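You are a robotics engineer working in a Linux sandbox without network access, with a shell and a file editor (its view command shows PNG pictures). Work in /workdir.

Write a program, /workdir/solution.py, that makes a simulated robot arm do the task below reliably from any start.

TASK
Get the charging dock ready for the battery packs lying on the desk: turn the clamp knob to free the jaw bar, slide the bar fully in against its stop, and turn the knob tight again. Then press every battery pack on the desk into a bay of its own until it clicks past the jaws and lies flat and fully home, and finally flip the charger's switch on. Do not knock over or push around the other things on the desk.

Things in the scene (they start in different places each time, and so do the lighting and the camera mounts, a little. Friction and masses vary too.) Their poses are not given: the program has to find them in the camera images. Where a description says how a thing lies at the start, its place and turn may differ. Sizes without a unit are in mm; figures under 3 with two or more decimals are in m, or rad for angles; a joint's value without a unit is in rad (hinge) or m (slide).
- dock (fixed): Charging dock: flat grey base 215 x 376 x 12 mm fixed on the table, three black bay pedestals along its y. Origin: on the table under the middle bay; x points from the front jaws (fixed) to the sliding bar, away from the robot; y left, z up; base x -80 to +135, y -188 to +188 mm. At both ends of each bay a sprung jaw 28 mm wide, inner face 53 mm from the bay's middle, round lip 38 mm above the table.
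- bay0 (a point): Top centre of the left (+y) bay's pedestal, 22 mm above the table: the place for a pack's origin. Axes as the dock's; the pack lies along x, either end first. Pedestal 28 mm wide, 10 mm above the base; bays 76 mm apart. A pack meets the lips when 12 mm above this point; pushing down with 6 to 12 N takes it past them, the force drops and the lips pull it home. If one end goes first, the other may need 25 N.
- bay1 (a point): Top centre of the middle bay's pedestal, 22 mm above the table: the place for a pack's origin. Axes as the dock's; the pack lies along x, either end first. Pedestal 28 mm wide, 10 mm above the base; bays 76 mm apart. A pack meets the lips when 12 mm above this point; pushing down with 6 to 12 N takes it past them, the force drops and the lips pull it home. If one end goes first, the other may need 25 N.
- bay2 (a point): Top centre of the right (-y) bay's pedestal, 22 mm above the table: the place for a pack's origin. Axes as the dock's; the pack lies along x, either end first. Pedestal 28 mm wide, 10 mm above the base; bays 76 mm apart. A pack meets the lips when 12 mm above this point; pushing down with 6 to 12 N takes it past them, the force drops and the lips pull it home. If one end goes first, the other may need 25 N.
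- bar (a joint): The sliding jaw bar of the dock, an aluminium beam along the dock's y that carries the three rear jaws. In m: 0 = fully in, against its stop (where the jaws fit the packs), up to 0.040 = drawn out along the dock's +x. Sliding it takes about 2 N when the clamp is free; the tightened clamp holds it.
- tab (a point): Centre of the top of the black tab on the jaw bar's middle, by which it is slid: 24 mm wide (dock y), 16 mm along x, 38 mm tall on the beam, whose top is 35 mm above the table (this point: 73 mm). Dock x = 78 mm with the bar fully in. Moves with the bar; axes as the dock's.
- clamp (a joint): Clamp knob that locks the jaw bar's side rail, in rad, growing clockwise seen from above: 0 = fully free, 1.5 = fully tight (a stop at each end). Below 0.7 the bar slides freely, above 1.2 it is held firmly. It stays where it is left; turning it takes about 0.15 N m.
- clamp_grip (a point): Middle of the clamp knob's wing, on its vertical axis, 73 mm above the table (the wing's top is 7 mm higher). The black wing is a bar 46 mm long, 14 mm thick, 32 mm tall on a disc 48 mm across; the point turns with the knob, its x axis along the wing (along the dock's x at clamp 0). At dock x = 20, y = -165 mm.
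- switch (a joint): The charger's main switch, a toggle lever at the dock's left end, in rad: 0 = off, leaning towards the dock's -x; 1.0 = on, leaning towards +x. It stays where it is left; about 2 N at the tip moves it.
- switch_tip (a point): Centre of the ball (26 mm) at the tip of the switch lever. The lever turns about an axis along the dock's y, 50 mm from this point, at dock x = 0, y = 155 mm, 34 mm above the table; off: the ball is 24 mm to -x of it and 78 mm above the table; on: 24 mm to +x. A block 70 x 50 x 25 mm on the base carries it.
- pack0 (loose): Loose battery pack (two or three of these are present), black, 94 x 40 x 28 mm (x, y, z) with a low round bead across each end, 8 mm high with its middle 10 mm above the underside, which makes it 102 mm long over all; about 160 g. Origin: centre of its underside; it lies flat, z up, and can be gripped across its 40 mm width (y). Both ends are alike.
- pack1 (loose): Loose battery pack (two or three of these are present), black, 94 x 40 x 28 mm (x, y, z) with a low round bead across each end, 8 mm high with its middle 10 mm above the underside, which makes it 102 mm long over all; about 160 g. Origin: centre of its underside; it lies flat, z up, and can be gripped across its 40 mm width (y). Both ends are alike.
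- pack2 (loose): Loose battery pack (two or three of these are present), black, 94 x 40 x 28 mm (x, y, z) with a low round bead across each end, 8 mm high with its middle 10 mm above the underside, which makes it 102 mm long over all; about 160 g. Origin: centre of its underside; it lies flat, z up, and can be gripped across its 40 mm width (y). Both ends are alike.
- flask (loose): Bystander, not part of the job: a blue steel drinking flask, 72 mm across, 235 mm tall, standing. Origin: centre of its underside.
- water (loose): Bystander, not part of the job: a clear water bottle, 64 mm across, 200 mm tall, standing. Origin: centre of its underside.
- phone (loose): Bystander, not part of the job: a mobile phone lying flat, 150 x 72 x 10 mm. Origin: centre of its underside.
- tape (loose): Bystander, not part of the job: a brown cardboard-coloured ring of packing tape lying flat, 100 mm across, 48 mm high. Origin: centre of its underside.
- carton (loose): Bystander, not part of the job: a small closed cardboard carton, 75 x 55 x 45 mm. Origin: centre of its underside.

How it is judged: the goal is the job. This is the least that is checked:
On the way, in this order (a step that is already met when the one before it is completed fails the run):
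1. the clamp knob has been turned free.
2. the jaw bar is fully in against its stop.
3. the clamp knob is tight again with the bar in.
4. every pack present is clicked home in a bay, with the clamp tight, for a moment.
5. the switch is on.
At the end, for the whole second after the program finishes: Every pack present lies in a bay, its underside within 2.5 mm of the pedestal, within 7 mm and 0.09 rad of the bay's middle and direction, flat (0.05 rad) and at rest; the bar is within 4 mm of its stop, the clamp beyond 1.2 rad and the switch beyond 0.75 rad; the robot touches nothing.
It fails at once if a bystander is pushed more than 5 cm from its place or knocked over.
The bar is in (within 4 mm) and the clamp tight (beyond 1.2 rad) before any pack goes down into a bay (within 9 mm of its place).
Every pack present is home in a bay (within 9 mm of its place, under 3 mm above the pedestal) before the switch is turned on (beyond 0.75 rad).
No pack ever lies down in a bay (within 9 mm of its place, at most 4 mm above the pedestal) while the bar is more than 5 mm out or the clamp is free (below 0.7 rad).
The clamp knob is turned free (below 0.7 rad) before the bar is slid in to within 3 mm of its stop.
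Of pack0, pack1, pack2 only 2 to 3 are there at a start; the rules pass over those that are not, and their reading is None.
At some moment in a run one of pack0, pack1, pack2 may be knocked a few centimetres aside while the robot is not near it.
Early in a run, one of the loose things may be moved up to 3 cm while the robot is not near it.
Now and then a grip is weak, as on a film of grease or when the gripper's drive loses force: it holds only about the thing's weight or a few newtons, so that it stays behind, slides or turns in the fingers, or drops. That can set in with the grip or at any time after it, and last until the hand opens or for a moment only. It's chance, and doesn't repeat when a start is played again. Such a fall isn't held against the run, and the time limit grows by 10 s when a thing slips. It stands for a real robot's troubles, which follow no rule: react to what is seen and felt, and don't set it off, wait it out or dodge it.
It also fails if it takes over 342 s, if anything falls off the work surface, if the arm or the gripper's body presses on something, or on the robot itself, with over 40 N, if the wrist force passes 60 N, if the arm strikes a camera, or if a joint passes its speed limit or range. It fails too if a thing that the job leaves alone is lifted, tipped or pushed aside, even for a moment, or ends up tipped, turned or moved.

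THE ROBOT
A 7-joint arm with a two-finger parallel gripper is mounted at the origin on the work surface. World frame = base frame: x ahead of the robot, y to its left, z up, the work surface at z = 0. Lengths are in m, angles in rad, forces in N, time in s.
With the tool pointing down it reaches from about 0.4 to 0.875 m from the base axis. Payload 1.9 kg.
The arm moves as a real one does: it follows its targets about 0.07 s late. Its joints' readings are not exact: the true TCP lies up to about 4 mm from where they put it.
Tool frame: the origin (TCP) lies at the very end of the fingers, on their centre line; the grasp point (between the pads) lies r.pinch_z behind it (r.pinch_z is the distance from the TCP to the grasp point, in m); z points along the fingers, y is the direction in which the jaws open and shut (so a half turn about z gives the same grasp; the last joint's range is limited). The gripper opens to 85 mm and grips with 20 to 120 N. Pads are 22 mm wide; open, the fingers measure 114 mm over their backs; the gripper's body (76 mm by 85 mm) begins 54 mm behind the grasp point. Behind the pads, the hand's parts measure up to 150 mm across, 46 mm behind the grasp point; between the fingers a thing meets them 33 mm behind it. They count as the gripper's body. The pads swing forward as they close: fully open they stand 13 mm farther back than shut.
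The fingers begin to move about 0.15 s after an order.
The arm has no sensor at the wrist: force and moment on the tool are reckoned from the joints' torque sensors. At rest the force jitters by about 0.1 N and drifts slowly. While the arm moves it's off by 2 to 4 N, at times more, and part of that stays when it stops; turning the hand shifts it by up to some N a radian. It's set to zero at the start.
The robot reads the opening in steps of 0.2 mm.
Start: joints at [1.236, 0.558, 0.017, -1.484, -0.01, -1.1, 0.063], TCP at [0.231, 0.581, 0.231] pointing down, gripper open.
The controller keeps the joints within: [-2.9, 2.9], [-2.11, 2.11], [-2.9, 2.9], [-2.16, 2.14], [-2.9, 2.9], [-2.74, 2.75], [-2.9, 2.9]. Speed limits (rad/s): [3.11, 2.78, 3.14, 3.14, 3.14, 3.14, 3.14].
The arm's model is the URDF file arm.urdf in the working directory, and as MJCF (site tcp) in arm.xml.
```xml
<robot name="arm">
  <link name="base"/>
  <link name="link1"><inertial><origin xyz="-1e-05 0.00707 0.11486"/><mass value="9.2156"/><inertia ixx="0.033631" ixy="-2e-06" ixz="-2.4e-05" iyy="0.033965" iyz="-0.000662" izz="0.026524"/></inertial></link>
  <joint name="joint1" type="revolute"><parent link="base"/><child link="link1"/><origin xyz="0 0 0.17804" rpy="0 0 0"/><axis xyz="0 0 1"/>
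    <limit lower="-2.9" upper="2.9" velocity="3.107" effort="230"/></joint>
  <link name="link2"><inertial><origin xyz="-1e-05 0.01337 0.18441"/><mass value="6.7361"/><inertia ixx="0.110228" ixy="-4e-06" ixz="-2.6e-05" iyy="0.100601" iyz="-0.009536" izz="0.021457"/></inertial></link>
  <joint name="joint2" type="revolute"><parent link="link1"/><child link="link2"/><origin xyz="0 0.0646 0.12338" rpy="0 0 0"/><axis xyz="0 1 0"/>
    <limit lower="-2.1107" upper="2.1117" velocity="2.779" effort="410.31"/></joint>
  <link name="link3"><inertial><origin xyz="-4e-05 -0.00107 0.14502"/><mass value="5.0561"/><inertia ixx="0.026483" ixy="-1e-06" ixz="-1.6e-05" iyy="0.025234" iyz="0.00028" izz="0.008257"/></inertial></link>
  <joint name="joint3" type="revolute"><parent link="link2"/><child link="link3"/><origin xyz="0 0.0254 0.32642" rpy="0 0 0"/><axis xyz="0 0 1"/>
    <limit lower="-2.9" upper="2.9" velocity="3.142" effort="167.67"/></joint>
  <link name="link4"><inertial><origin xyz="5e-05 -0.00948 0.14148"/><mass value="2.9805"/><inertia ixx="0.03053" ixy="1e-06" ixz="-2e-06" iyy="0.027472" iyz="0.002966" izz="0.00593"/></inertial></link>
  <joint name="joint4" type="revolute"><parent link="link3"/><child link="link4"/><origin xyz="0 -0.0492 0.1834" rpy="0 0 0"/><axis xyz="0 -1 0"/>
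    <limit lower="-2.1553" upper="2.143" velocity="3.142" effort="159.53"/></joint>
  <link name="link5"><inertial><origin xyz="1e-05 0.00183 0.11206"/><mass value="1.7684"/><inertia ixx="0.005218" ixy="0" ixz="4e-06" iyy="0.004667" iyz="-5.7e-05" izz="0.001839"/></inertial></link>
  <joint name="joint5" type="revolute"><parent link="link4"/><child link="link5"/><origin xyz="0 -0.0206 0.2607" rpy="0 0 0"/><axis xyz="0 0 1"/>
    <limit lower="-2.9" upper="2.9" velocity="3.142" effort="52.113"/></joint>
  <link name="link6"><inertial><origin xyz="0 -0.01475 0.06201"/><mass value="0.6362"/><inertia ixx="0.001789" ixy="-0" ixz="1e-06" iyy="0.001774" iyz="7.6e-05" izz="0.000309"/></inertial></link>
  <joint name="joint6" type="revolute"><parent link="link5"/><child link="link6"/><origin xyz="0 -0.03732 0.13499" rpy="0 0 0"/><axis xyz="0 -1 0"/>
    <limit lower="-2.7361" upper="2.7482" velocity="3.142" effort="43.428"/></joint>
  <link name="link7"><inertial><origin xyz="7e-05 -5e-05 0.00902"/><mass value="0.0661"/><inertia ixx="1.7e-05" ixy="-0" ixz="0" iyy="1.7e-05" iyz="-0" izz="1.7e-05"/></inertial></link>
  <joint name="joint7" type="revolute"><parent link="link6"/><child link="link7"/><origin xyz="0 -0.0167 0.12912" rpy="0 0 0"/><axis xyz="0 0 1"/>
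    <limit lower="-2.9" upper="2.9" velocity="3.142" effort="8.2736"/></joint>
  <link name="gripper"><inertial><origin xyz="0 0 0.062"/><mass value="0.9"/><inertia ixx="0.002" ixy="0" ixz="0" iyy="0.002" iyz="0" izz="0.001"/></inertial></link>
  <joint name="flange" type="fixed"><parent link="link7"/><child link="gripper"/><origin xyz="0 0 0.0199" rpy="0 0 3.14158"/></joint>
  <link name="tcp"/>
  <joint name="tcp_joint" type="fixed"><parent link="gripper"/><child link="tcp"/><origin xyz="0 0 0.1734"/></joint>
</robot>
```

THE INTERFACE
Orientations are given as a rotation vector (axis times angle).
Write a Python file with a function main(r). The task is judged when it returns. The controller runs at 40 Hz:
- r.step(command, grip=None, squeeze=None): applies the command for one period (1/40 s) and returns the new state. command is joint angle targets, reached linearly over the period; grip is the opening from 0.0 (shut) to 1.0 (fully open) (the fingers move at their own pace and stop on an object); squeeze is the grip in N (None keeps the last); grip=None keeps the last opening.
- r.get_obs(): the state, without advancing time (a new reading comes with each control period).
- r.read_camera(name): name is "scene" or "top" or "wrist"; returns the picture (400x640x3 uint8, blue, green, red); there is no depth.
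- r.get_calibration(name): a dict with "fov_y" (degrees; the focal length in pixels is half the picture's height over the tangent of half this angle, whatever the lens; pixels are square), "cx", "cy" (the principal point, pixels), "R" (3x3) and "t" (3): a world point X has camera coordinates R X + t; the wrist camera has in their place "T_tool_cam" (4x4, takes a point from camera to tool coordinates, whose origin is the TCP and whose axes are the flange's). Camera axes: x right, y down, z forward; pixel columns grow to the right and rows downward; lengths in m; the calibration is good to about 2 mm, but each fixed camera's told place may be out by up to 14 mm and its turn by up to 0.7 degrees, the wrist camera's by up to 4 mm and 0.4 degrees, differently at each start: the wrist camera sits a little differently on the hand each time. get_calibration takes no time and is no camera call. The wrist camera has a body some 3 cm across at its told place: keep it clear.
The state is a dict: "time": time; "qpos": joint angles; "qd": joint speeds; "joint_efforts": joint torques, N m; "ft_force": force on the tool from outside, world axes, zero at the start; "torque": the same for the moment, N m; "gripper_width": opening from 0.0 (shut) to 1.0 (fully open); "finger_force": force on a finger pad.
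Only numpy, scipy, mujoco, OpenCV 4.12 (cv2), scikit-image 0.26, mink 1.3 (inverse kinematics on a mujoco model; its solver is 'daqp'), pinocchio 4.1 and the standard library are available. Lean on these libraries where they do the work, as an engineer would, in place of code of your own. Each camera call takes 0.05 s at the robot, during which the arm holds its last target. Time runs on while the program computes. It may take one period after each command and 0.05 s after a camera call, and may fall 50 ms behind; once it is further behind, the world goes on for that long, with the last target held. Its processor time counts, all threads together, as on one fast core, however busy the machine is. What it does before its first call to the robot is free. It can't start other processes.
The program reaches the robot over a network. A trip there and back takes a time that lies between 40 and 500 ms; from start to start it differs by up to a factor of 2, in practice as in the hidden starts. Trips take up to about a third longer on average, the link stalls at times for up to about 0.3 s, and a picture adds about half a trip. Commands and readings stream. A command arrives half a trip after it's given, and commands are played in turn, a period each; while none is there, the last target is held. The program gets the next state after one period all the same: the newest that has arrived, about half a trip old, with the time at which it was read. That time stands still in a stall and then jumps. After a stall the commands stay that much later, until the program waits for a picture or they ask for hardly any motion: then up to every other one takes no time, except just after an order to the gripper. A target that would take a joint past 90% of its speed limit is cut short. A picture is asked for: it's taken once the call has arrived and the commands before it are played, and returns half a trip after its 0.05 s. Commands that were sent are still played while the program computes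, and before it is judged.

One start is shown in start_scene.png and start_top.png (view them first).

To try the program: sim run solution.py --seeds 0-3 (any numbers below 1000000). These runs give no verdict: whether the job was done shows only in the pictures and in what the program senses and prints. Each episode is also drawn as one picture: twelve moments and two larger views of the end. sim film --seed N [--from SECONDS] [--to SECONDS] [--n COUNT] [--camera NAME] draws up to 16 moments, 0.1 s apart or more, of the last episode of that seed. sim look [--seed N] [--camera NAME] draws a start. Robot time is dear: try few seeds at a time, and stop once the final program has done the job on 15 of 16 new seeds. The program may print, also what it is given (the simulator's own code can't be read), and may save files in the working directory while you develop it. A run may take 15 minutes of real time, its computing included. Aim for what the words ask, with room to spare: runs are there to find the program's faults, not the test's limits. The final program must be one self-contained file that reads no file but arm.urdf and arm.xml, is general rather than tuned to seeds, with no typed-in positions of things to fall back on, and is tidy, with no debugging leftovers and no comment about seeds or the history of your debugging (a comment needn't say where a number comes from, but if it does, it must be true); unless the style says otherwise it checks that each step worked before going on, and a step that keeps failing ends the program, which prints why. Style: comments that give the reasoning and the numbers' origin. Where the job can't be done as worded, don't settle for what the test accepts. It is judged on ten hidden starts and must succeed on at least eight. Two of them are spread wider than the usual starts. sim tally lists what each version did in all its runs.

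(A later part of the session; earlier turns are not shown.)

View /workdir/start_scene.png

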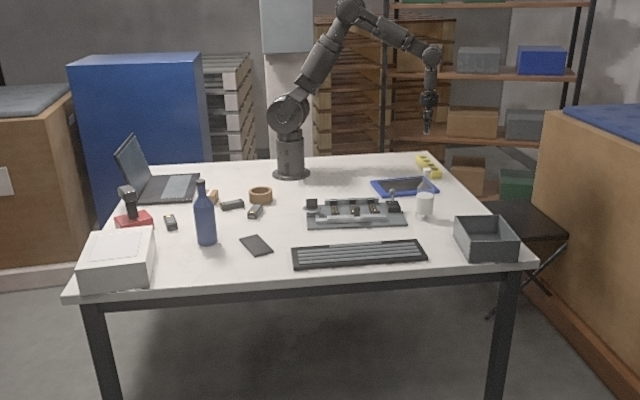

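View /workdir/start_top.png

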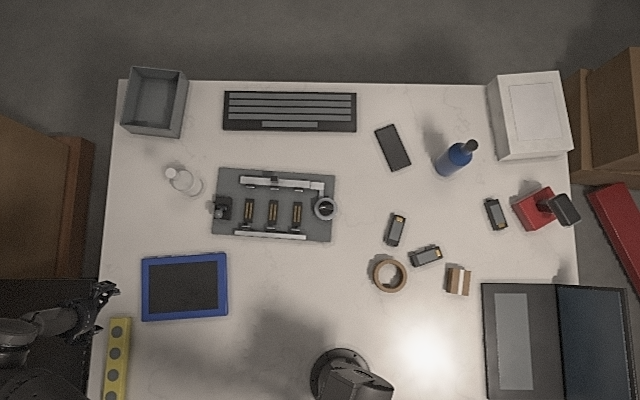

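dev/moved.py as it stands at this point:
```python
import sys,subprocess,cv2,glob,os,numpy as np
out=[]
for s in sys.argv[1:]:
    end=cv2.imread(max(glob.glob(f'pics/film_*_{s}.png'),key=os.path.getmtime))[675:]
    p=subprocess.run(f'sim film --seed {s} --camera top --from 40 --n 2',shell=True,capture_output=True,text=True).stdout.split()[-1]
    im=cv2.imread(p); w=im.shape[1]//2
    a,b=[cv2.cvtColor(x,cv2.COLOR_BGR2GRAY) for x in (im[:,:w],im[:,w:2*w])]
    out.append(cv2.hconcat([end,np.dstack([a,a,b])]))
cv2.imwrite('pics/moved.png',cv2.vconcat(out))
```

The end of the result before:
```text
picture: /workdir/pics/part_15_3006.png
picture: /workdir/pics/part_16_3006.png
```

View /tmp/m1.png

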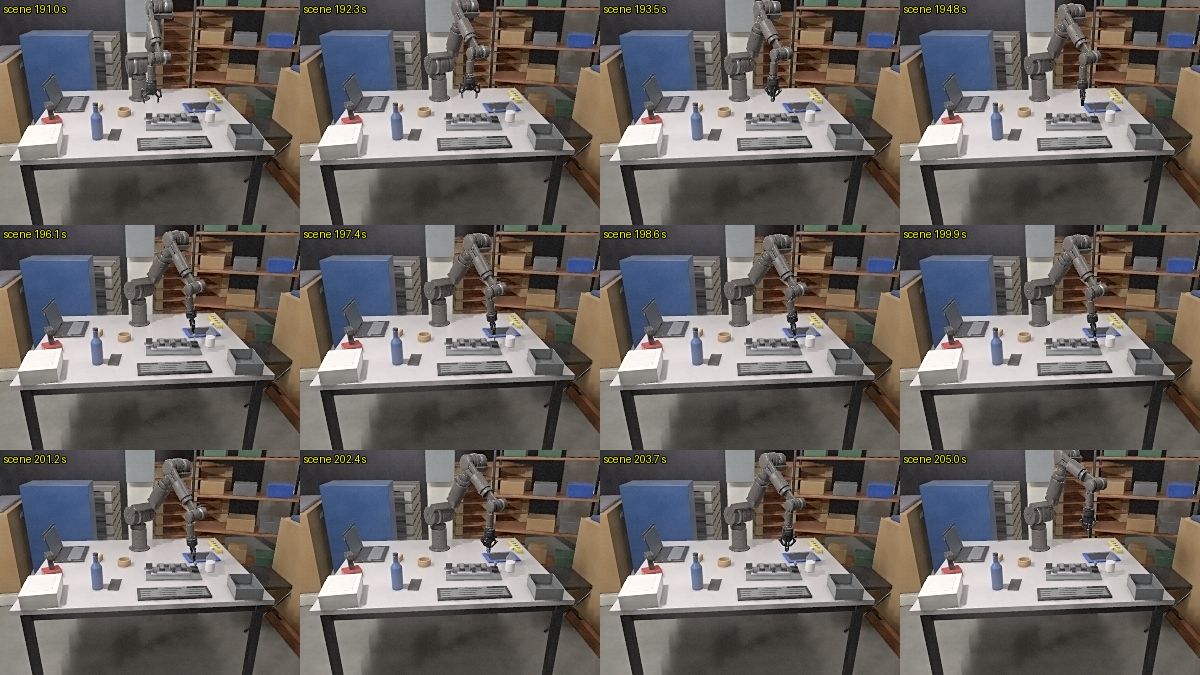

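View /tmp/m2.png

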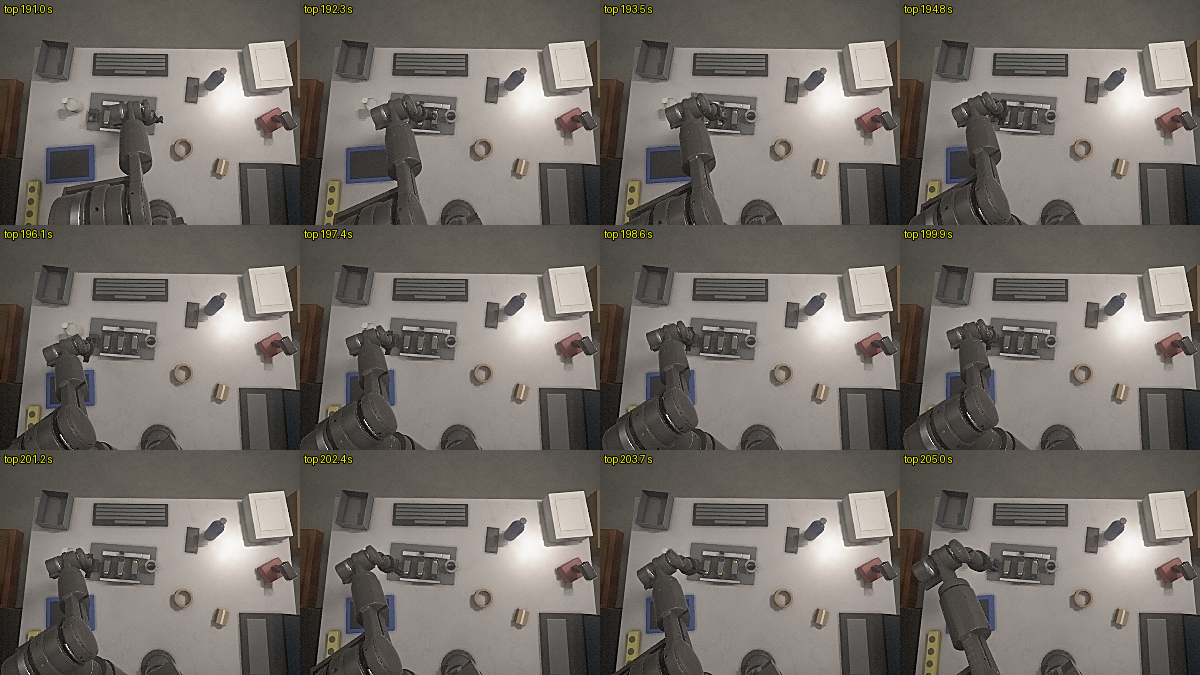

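```bash
cd /workdir && awk 'length>100' solution.py; cp solution.py dev/v4.py; sim run solution.py --seeds 4001-4004; python dev/moved.py 4001 4002 4003 4004
```

View /workdir/pics/moved.png

```text
seed 4001: ran (181.45 s, 5.03 s of it while the program computed)
  peaks (forces smoothed over 0.04 s; joint_speed as a share of its limit): {'wrist_N': 17.25, 'joint_speed': 0.58}
  printed:
      13.4 s  dock at [0.49  0.217], turned -0.18 rad
      23.6 s  clamp at 0.13 rad
      35.0 s  bar at 0.2 mm
      43.6 s  clamp at 1.49 rad
      47.4 s  pack at [ 0.675 -0.225  0.   ], 50 mm of room for the hand
      80.9 s  pack home in bay 1
      84.2 s  pack at [ 0.521 -0.284  0.   ], 79 mm of room for the hand
      95.2 s  seating a pack: it is not held firmly, so it was put back
     105.2 s  pack at [ 0.521 -0.283  0.   ], 81 mm of room for the hand
     136.0 s  pack home in bay 2
     155.0 s  pack home in bay 1
     179.2 s  switch at 1.00 rad
     180.0 s  done
seed 4002: ran (138.42 s, 2.54 s of it while the program computed)
  peaks (forces smoothed over 0.04 s; joint_speed as a share of its limit): {'wrist_N': 18.03, 'joint_speed': 0.58}
  printed:
      12.8 s  dock at [0.532 0.197], turned -0.11 rad
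      23.8 s  clamp at 0.09 rad
      38.9 s  bar at 0.2 mm
      48.0 s  clamp at 1.54 rad
      51.9 s  pack at [ 0.474 -0.147  0.   ], 62 mm of room for the hand
      80.3 s  pack home in bay 1
      83.5 s  pack at [ 0.435 -0.303  0.   ], 21 mm of room for the hand
     112.8 s  pack home in bay 2
     136.2 s  switch at 1.00 rad
     137.1 s  done
seed 4003: ran (180.03 s, 3.94 s of it while the program computed)
  peaks (forces smoothed over 0.04 s; joint_speed as a share of its limit): {'wrist_N': 15.85, 'joint_speed': 0.58}
  printed:
      14.4 s  dock at [0.59  0.087], turned 0.01 rad
      24.7 s  clamp at 0.13 rad
      36.0 s  bar at 0.2 mm
      46.1 s  clamp at 1.48 rad
      49.6 s  pack at [ 0.515 -0.217  0.   ], 71 mm of room for the hand
      65.5 s  seating a pack: it is not held firmly, so it was put back
      73.9 s  pack at [ 0.515 -0.216  0.   ], 70 mm of room for the hand
      83.7 s  seating a pack: it is not held firmly, so it was put back
      91.7 s  pack at [ 0.515 -0.216  0.   ], 70 mm of room for the hand
     119.5 s  pack home in bay 1
     123.5 s  pack at [ 0.463 -0.436  0.   ], 69 mm of room for the hand
     153.4 s  pack home in bay 2
     177.8 s  switch at 0.99 rad
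     178.6 s  done
seed 4004: ran (169.68 s, 2.51 s of it while the program computed)
  peaks (forces smoothed over 0.04 s; joint_speed as a share of its limit): {'wrist_N': 18.38, 'joint_speed': 0.58}
  printed:
      13.6 s  dock at [0.568 0.246], turned -0.14 rad
      23.2 s  clamp at 0.14 rad
      37.8 s  bar at 0.2 mm
      47.3 s  clamp at 1.50 rad
      51.1 s  pack at [ 0.589 -0.18   0.   ], 36 mm of room for the hand
      83.5 s  pack home in bay 0
      87.4 s  pack at [ 0.523 -0.265  0.   ], 66 mm of room for the hand
     118.0 s  pack home in bay 1
     121.9 s  pack at [ 0.577 -0.356  0.   ], 27 mm of room for the hand
     154.9 s  pack home in bay 2
     167.4 s  switch at 1.00 rad
     168.3 s  done
seed 4001 drawn, picture: /workdir/pics/film_40_4001.png
seed 4002 drawn, picture: /workdir/pics/film_40_4002.png
seed 4003 drawn, picture: /workdir/pics/film_40_4003.png
seed 4004 drawn, picture: /workdir/pics/film_40_4004.png
4 run
```

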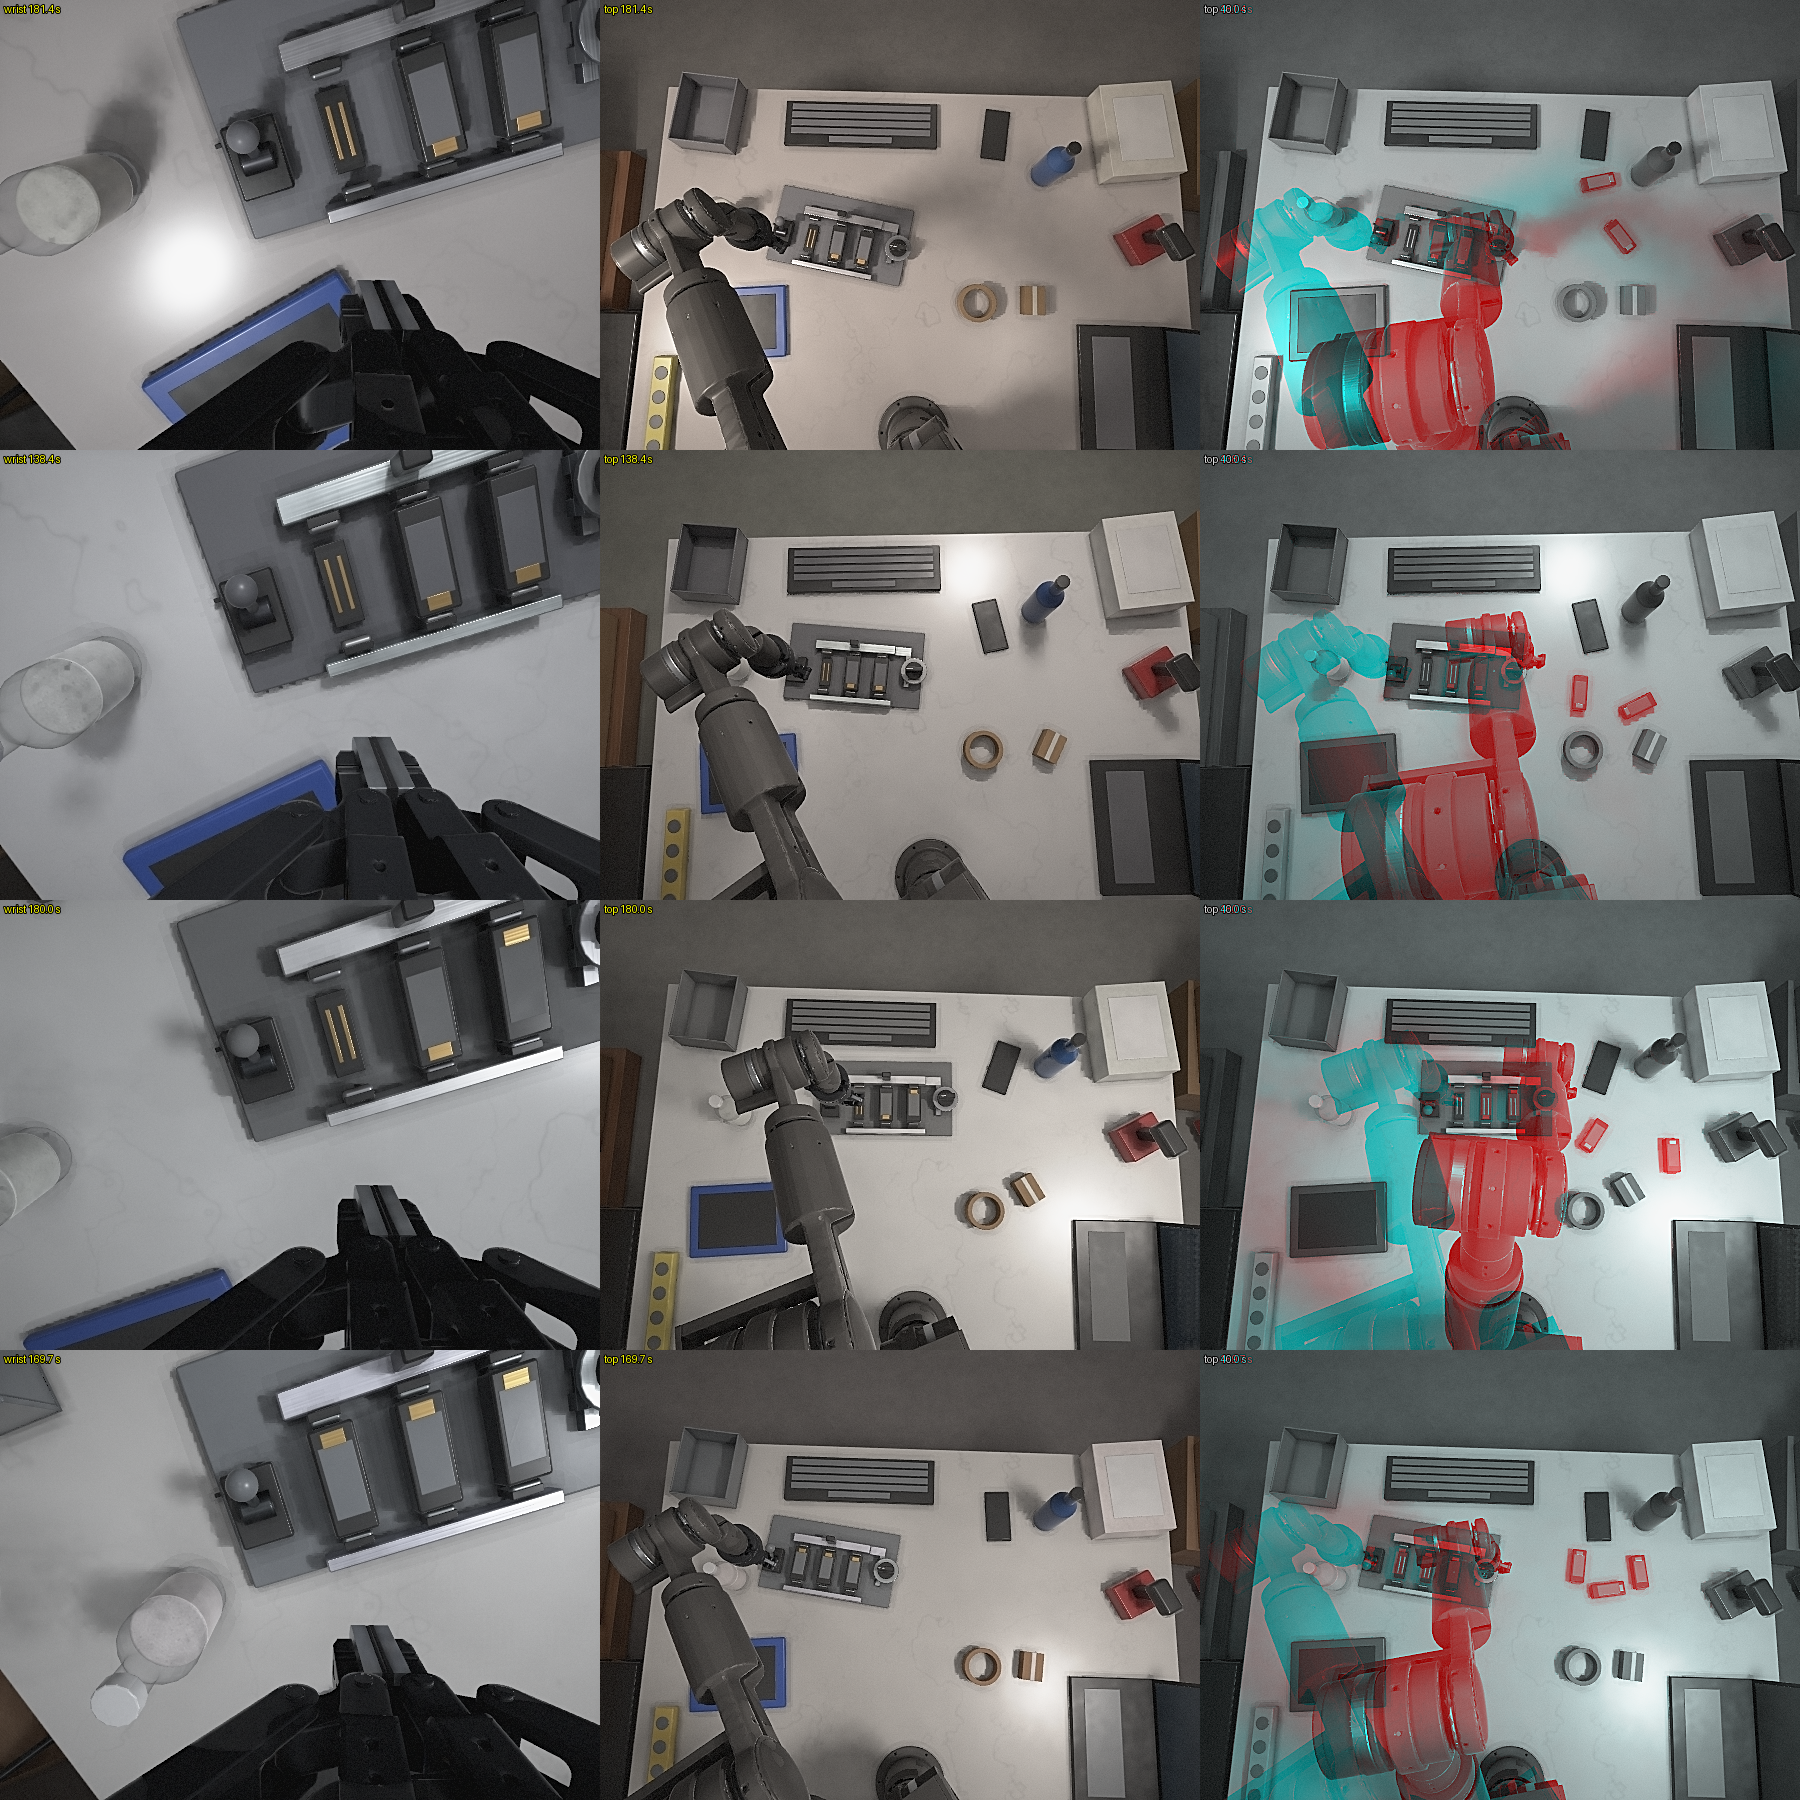

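```bash
cd /workdir && f(){ sim film "$@" | awk '{print $2}'; }; a=$(f --seed 4001 --from 78.5 --to 80.2 --n 2 --camera wrist); b=$(f --seed 4002 --from 77.9 --to 79.6 --n 2 --camera wrist); c=$(f --seed 4001 --from 168.3 --to 179 --n 2 --camera wrist); d=$(f --seed 4002 --from 125.5 --to 136 --n 2 --camera wrist); e=$(f --seed 4003 --from 57.5 --to 65 --n 12 --camera wrist);  g=$(f --seed 4003 --from 81.5 --to 83.7 --n 12 --camera wrist); python -c "
import cv2
cv2.imwrite('/tmp/m1.png',cv2.vconcat([cv2.imread(p) for p in '$a $b $c $d'.split()]))
cv2.imwrite('/tmp/m2.png',cv2.vconcat([cv2.imread(p) for p in '$e $g'.split()]))"
```

View /tmp/m1.png

View /tmp/m2.png

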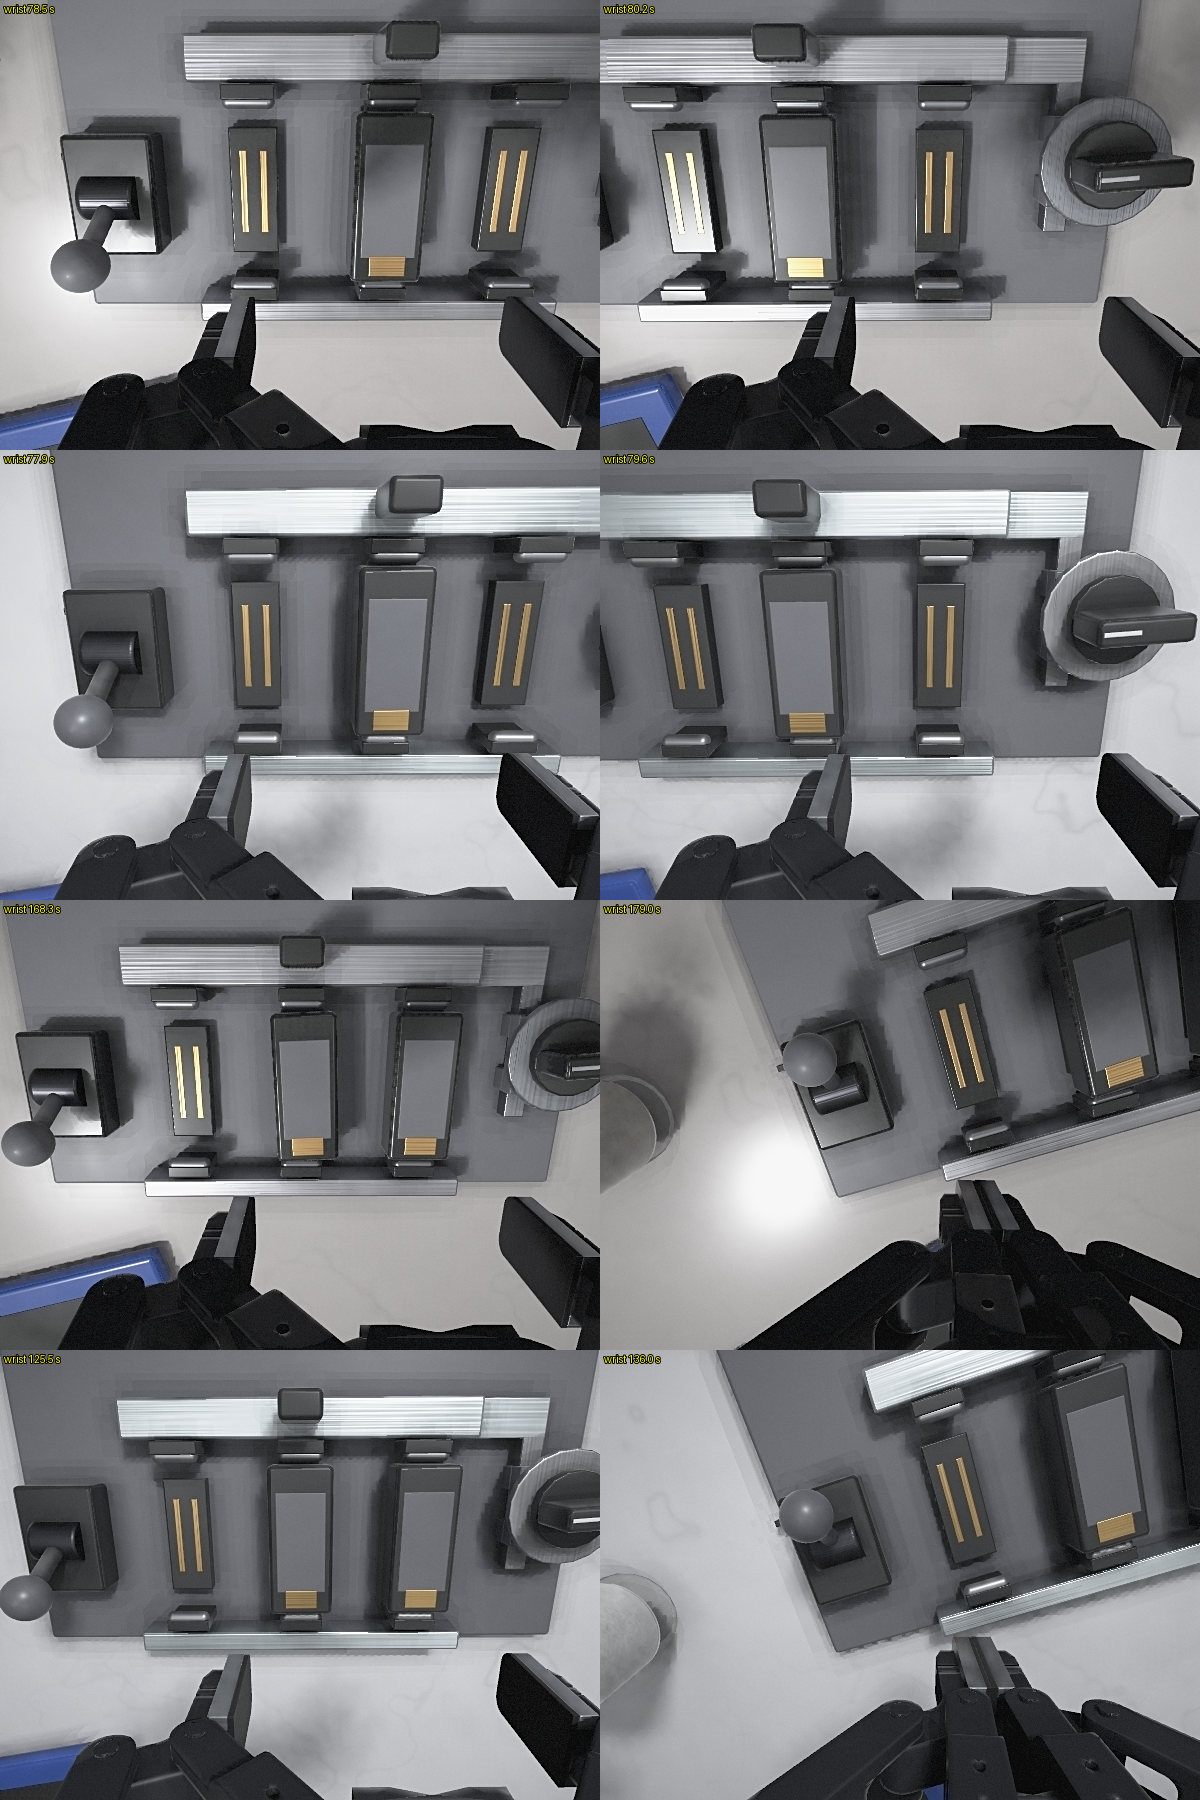

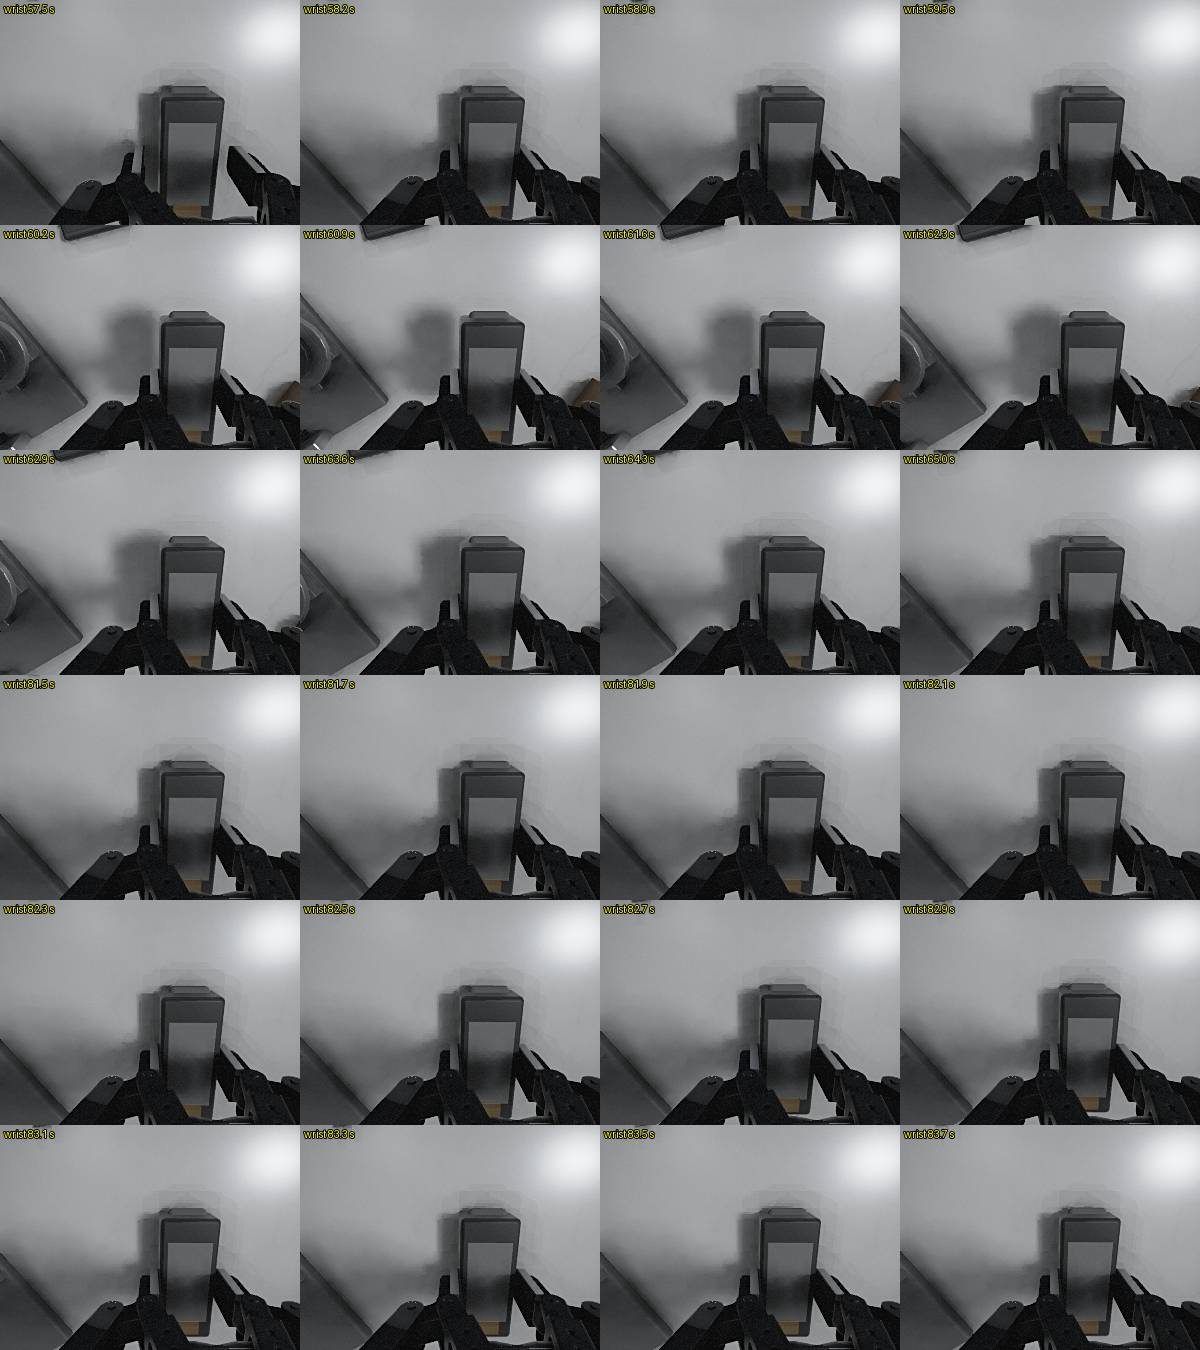

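```bash
cd /workdir && cp $(sim film --seed 4001 --from 120.5 --to 135 --n 4 --camera wrist | awk '{print $2}') /tmp/m1.png; sim run solution.py --seeds 4005-4008; python dev/moved.py 4005 4006 4007 4008
```

View /workdir/pics/moved.png

View /tmp/m1.png

```text
seed 4005: ran (181.08 s, 2.83 s of it while the program computed)
  peaks (forces smoothed over 0.04 s; joint_speed as a share of its limit): {'wrist_N': 16.96, 'joint_speed': 0.58}
  printed:
      13.6 s  dock at [0.497 0.07 ], turned 0.09 rad
      24.5 s  clamp at 0.12 rad
      35.4 s  bar at 0.2 mm
      45.6 s  clamp at 1.47 rad
      48.7 s  pack at [ 0.484 -0.247  0.   ], 40 mm of room for the hand
      78.4 s  pack home in bay 0
      82.0 s  pack at [ 0.613 -0.226  0.   ], 37 mm of room for the hand
     113.0 s  pack home in bay 1
     116.1 s  pack at [ 0.43  -0.366  0.   ], 46 mm of room for the hand
     126.8 s  seating a pack: it is not held firmly, so it was put back
     136.1 s  pack at [ 0.427 -0.365  0.   ], 43 mm of room for the hand
     165.8 s  pack home in bay 2
     178.6 s  switch at 1.00 rad
     179.5 s  done
seed 4006: ran (184.97 s, 4.07 s of it while the program computed)
  peaks (forces smoothed over 0.04 s; joint_speed as a share of its limit): {'wrist_N': 16.68, 'joint_speed': 0.58}
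  printed:
      13.7 s  dock at [0.563 0.069], turned -0.10 rad
      24.0 s  clamp at 0.05 rad
      35.1 s  bar at 0.4 mm
      45.5 s  clamp at 1.53 rad
      49.0 s  pack at [ 0.415 -0.245  0.   ], 9 mm of room for the hand
      59.4 s  seating a pack: it is not held firmly, so it was put back
      68.5 s  pack at [ 0.415 -0.244  0.   ], 6 mm of room for the hand
      99.8 s  pack home in bay 1
     103.0 s  pack at [ 0.5   -0.429  0.   ], 61 mm of room for the hand
     118.6 s  seating a pack: it is not held firmly, so it was put back
     128.2 s  pack at [ 0.5   -0.431  0.   ], 61 mm of room for the hand
     158.0 s  pack home in bay 2
     182.7 s  switch at 1.00 rad
     183.6 s  done
seed 4007: ran (169.19 s, 4.42 s of it while the program computed)
  peaks (forces smoothed over 0.04 s; joint_speed as a share of its limit): {'wrist_N': 17.96, 'joint_speed': 0.58}
  printed:
      12.7 s  dock at [0.532 0.253], turned -0.16 rad
      22.9 s  clamp at 0.14 rad
      34.4 s  bar at 0.2 mm
      43.7 s  clamp at 1.49 rad
      47.5 s  pack at [ 0.586 -0.117  0.   ], 122 mm of room for the hand
      78.1 s  pack home in bay 0
      82.0 s  pack at [ 0.622 -0.302  0.   ], 32 mm of room for the hand
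      92.5 s  seating a pack: it is not held firmly, so it was put back
     101.3 s  pack at [ 0.624 -0.302  0.   ], 31 mm of room for the hand
     133.6 s  pack home in bay 1
     142.5 s  no pack where one was expected
     166.9 s  switch at 0.99 rad
     167.8 s  done
seed 4008: ran (144.74 s, 2.97 s of it while the program computed)
  peaks (forces smoothed over 0.04 s; joint_speed as a share of its limit): {'wrist_N': 20.92, 'joint_speed': 0.59}
  printed:
      13.2 s  dock at [0.486 0.037], turned 0.05 rad
      23.9 s  clamp at 0.08 rad
      38.4 s  bar at 0.2 mm
      48.0 s  clamp at 1.53 rad
      50.8 s  pack at [ 0.572 -0.351  0.   ], 21 mm of room for the hand
      83.4 s  pack home in bay 1
      86.7 s  pack at [ 0.576 -0.469  0.   ], 26 mm of room for the hand
     117.9 s  pack home in bay 2
     142.5 s  switch at 0.99 rad
     143.4 s  done
seed 4005 drawn, picture: /workdir/pics/film_44_4005.png
seed 4006 drawn, picture: /workdir/pics/film_44_4006.png
seed 4007 drawn, picture: /workdir/pics/film_44_4007.png
seed 4008 drawn, picture: /workdir/pics/film_44_4008.png
4 run
```

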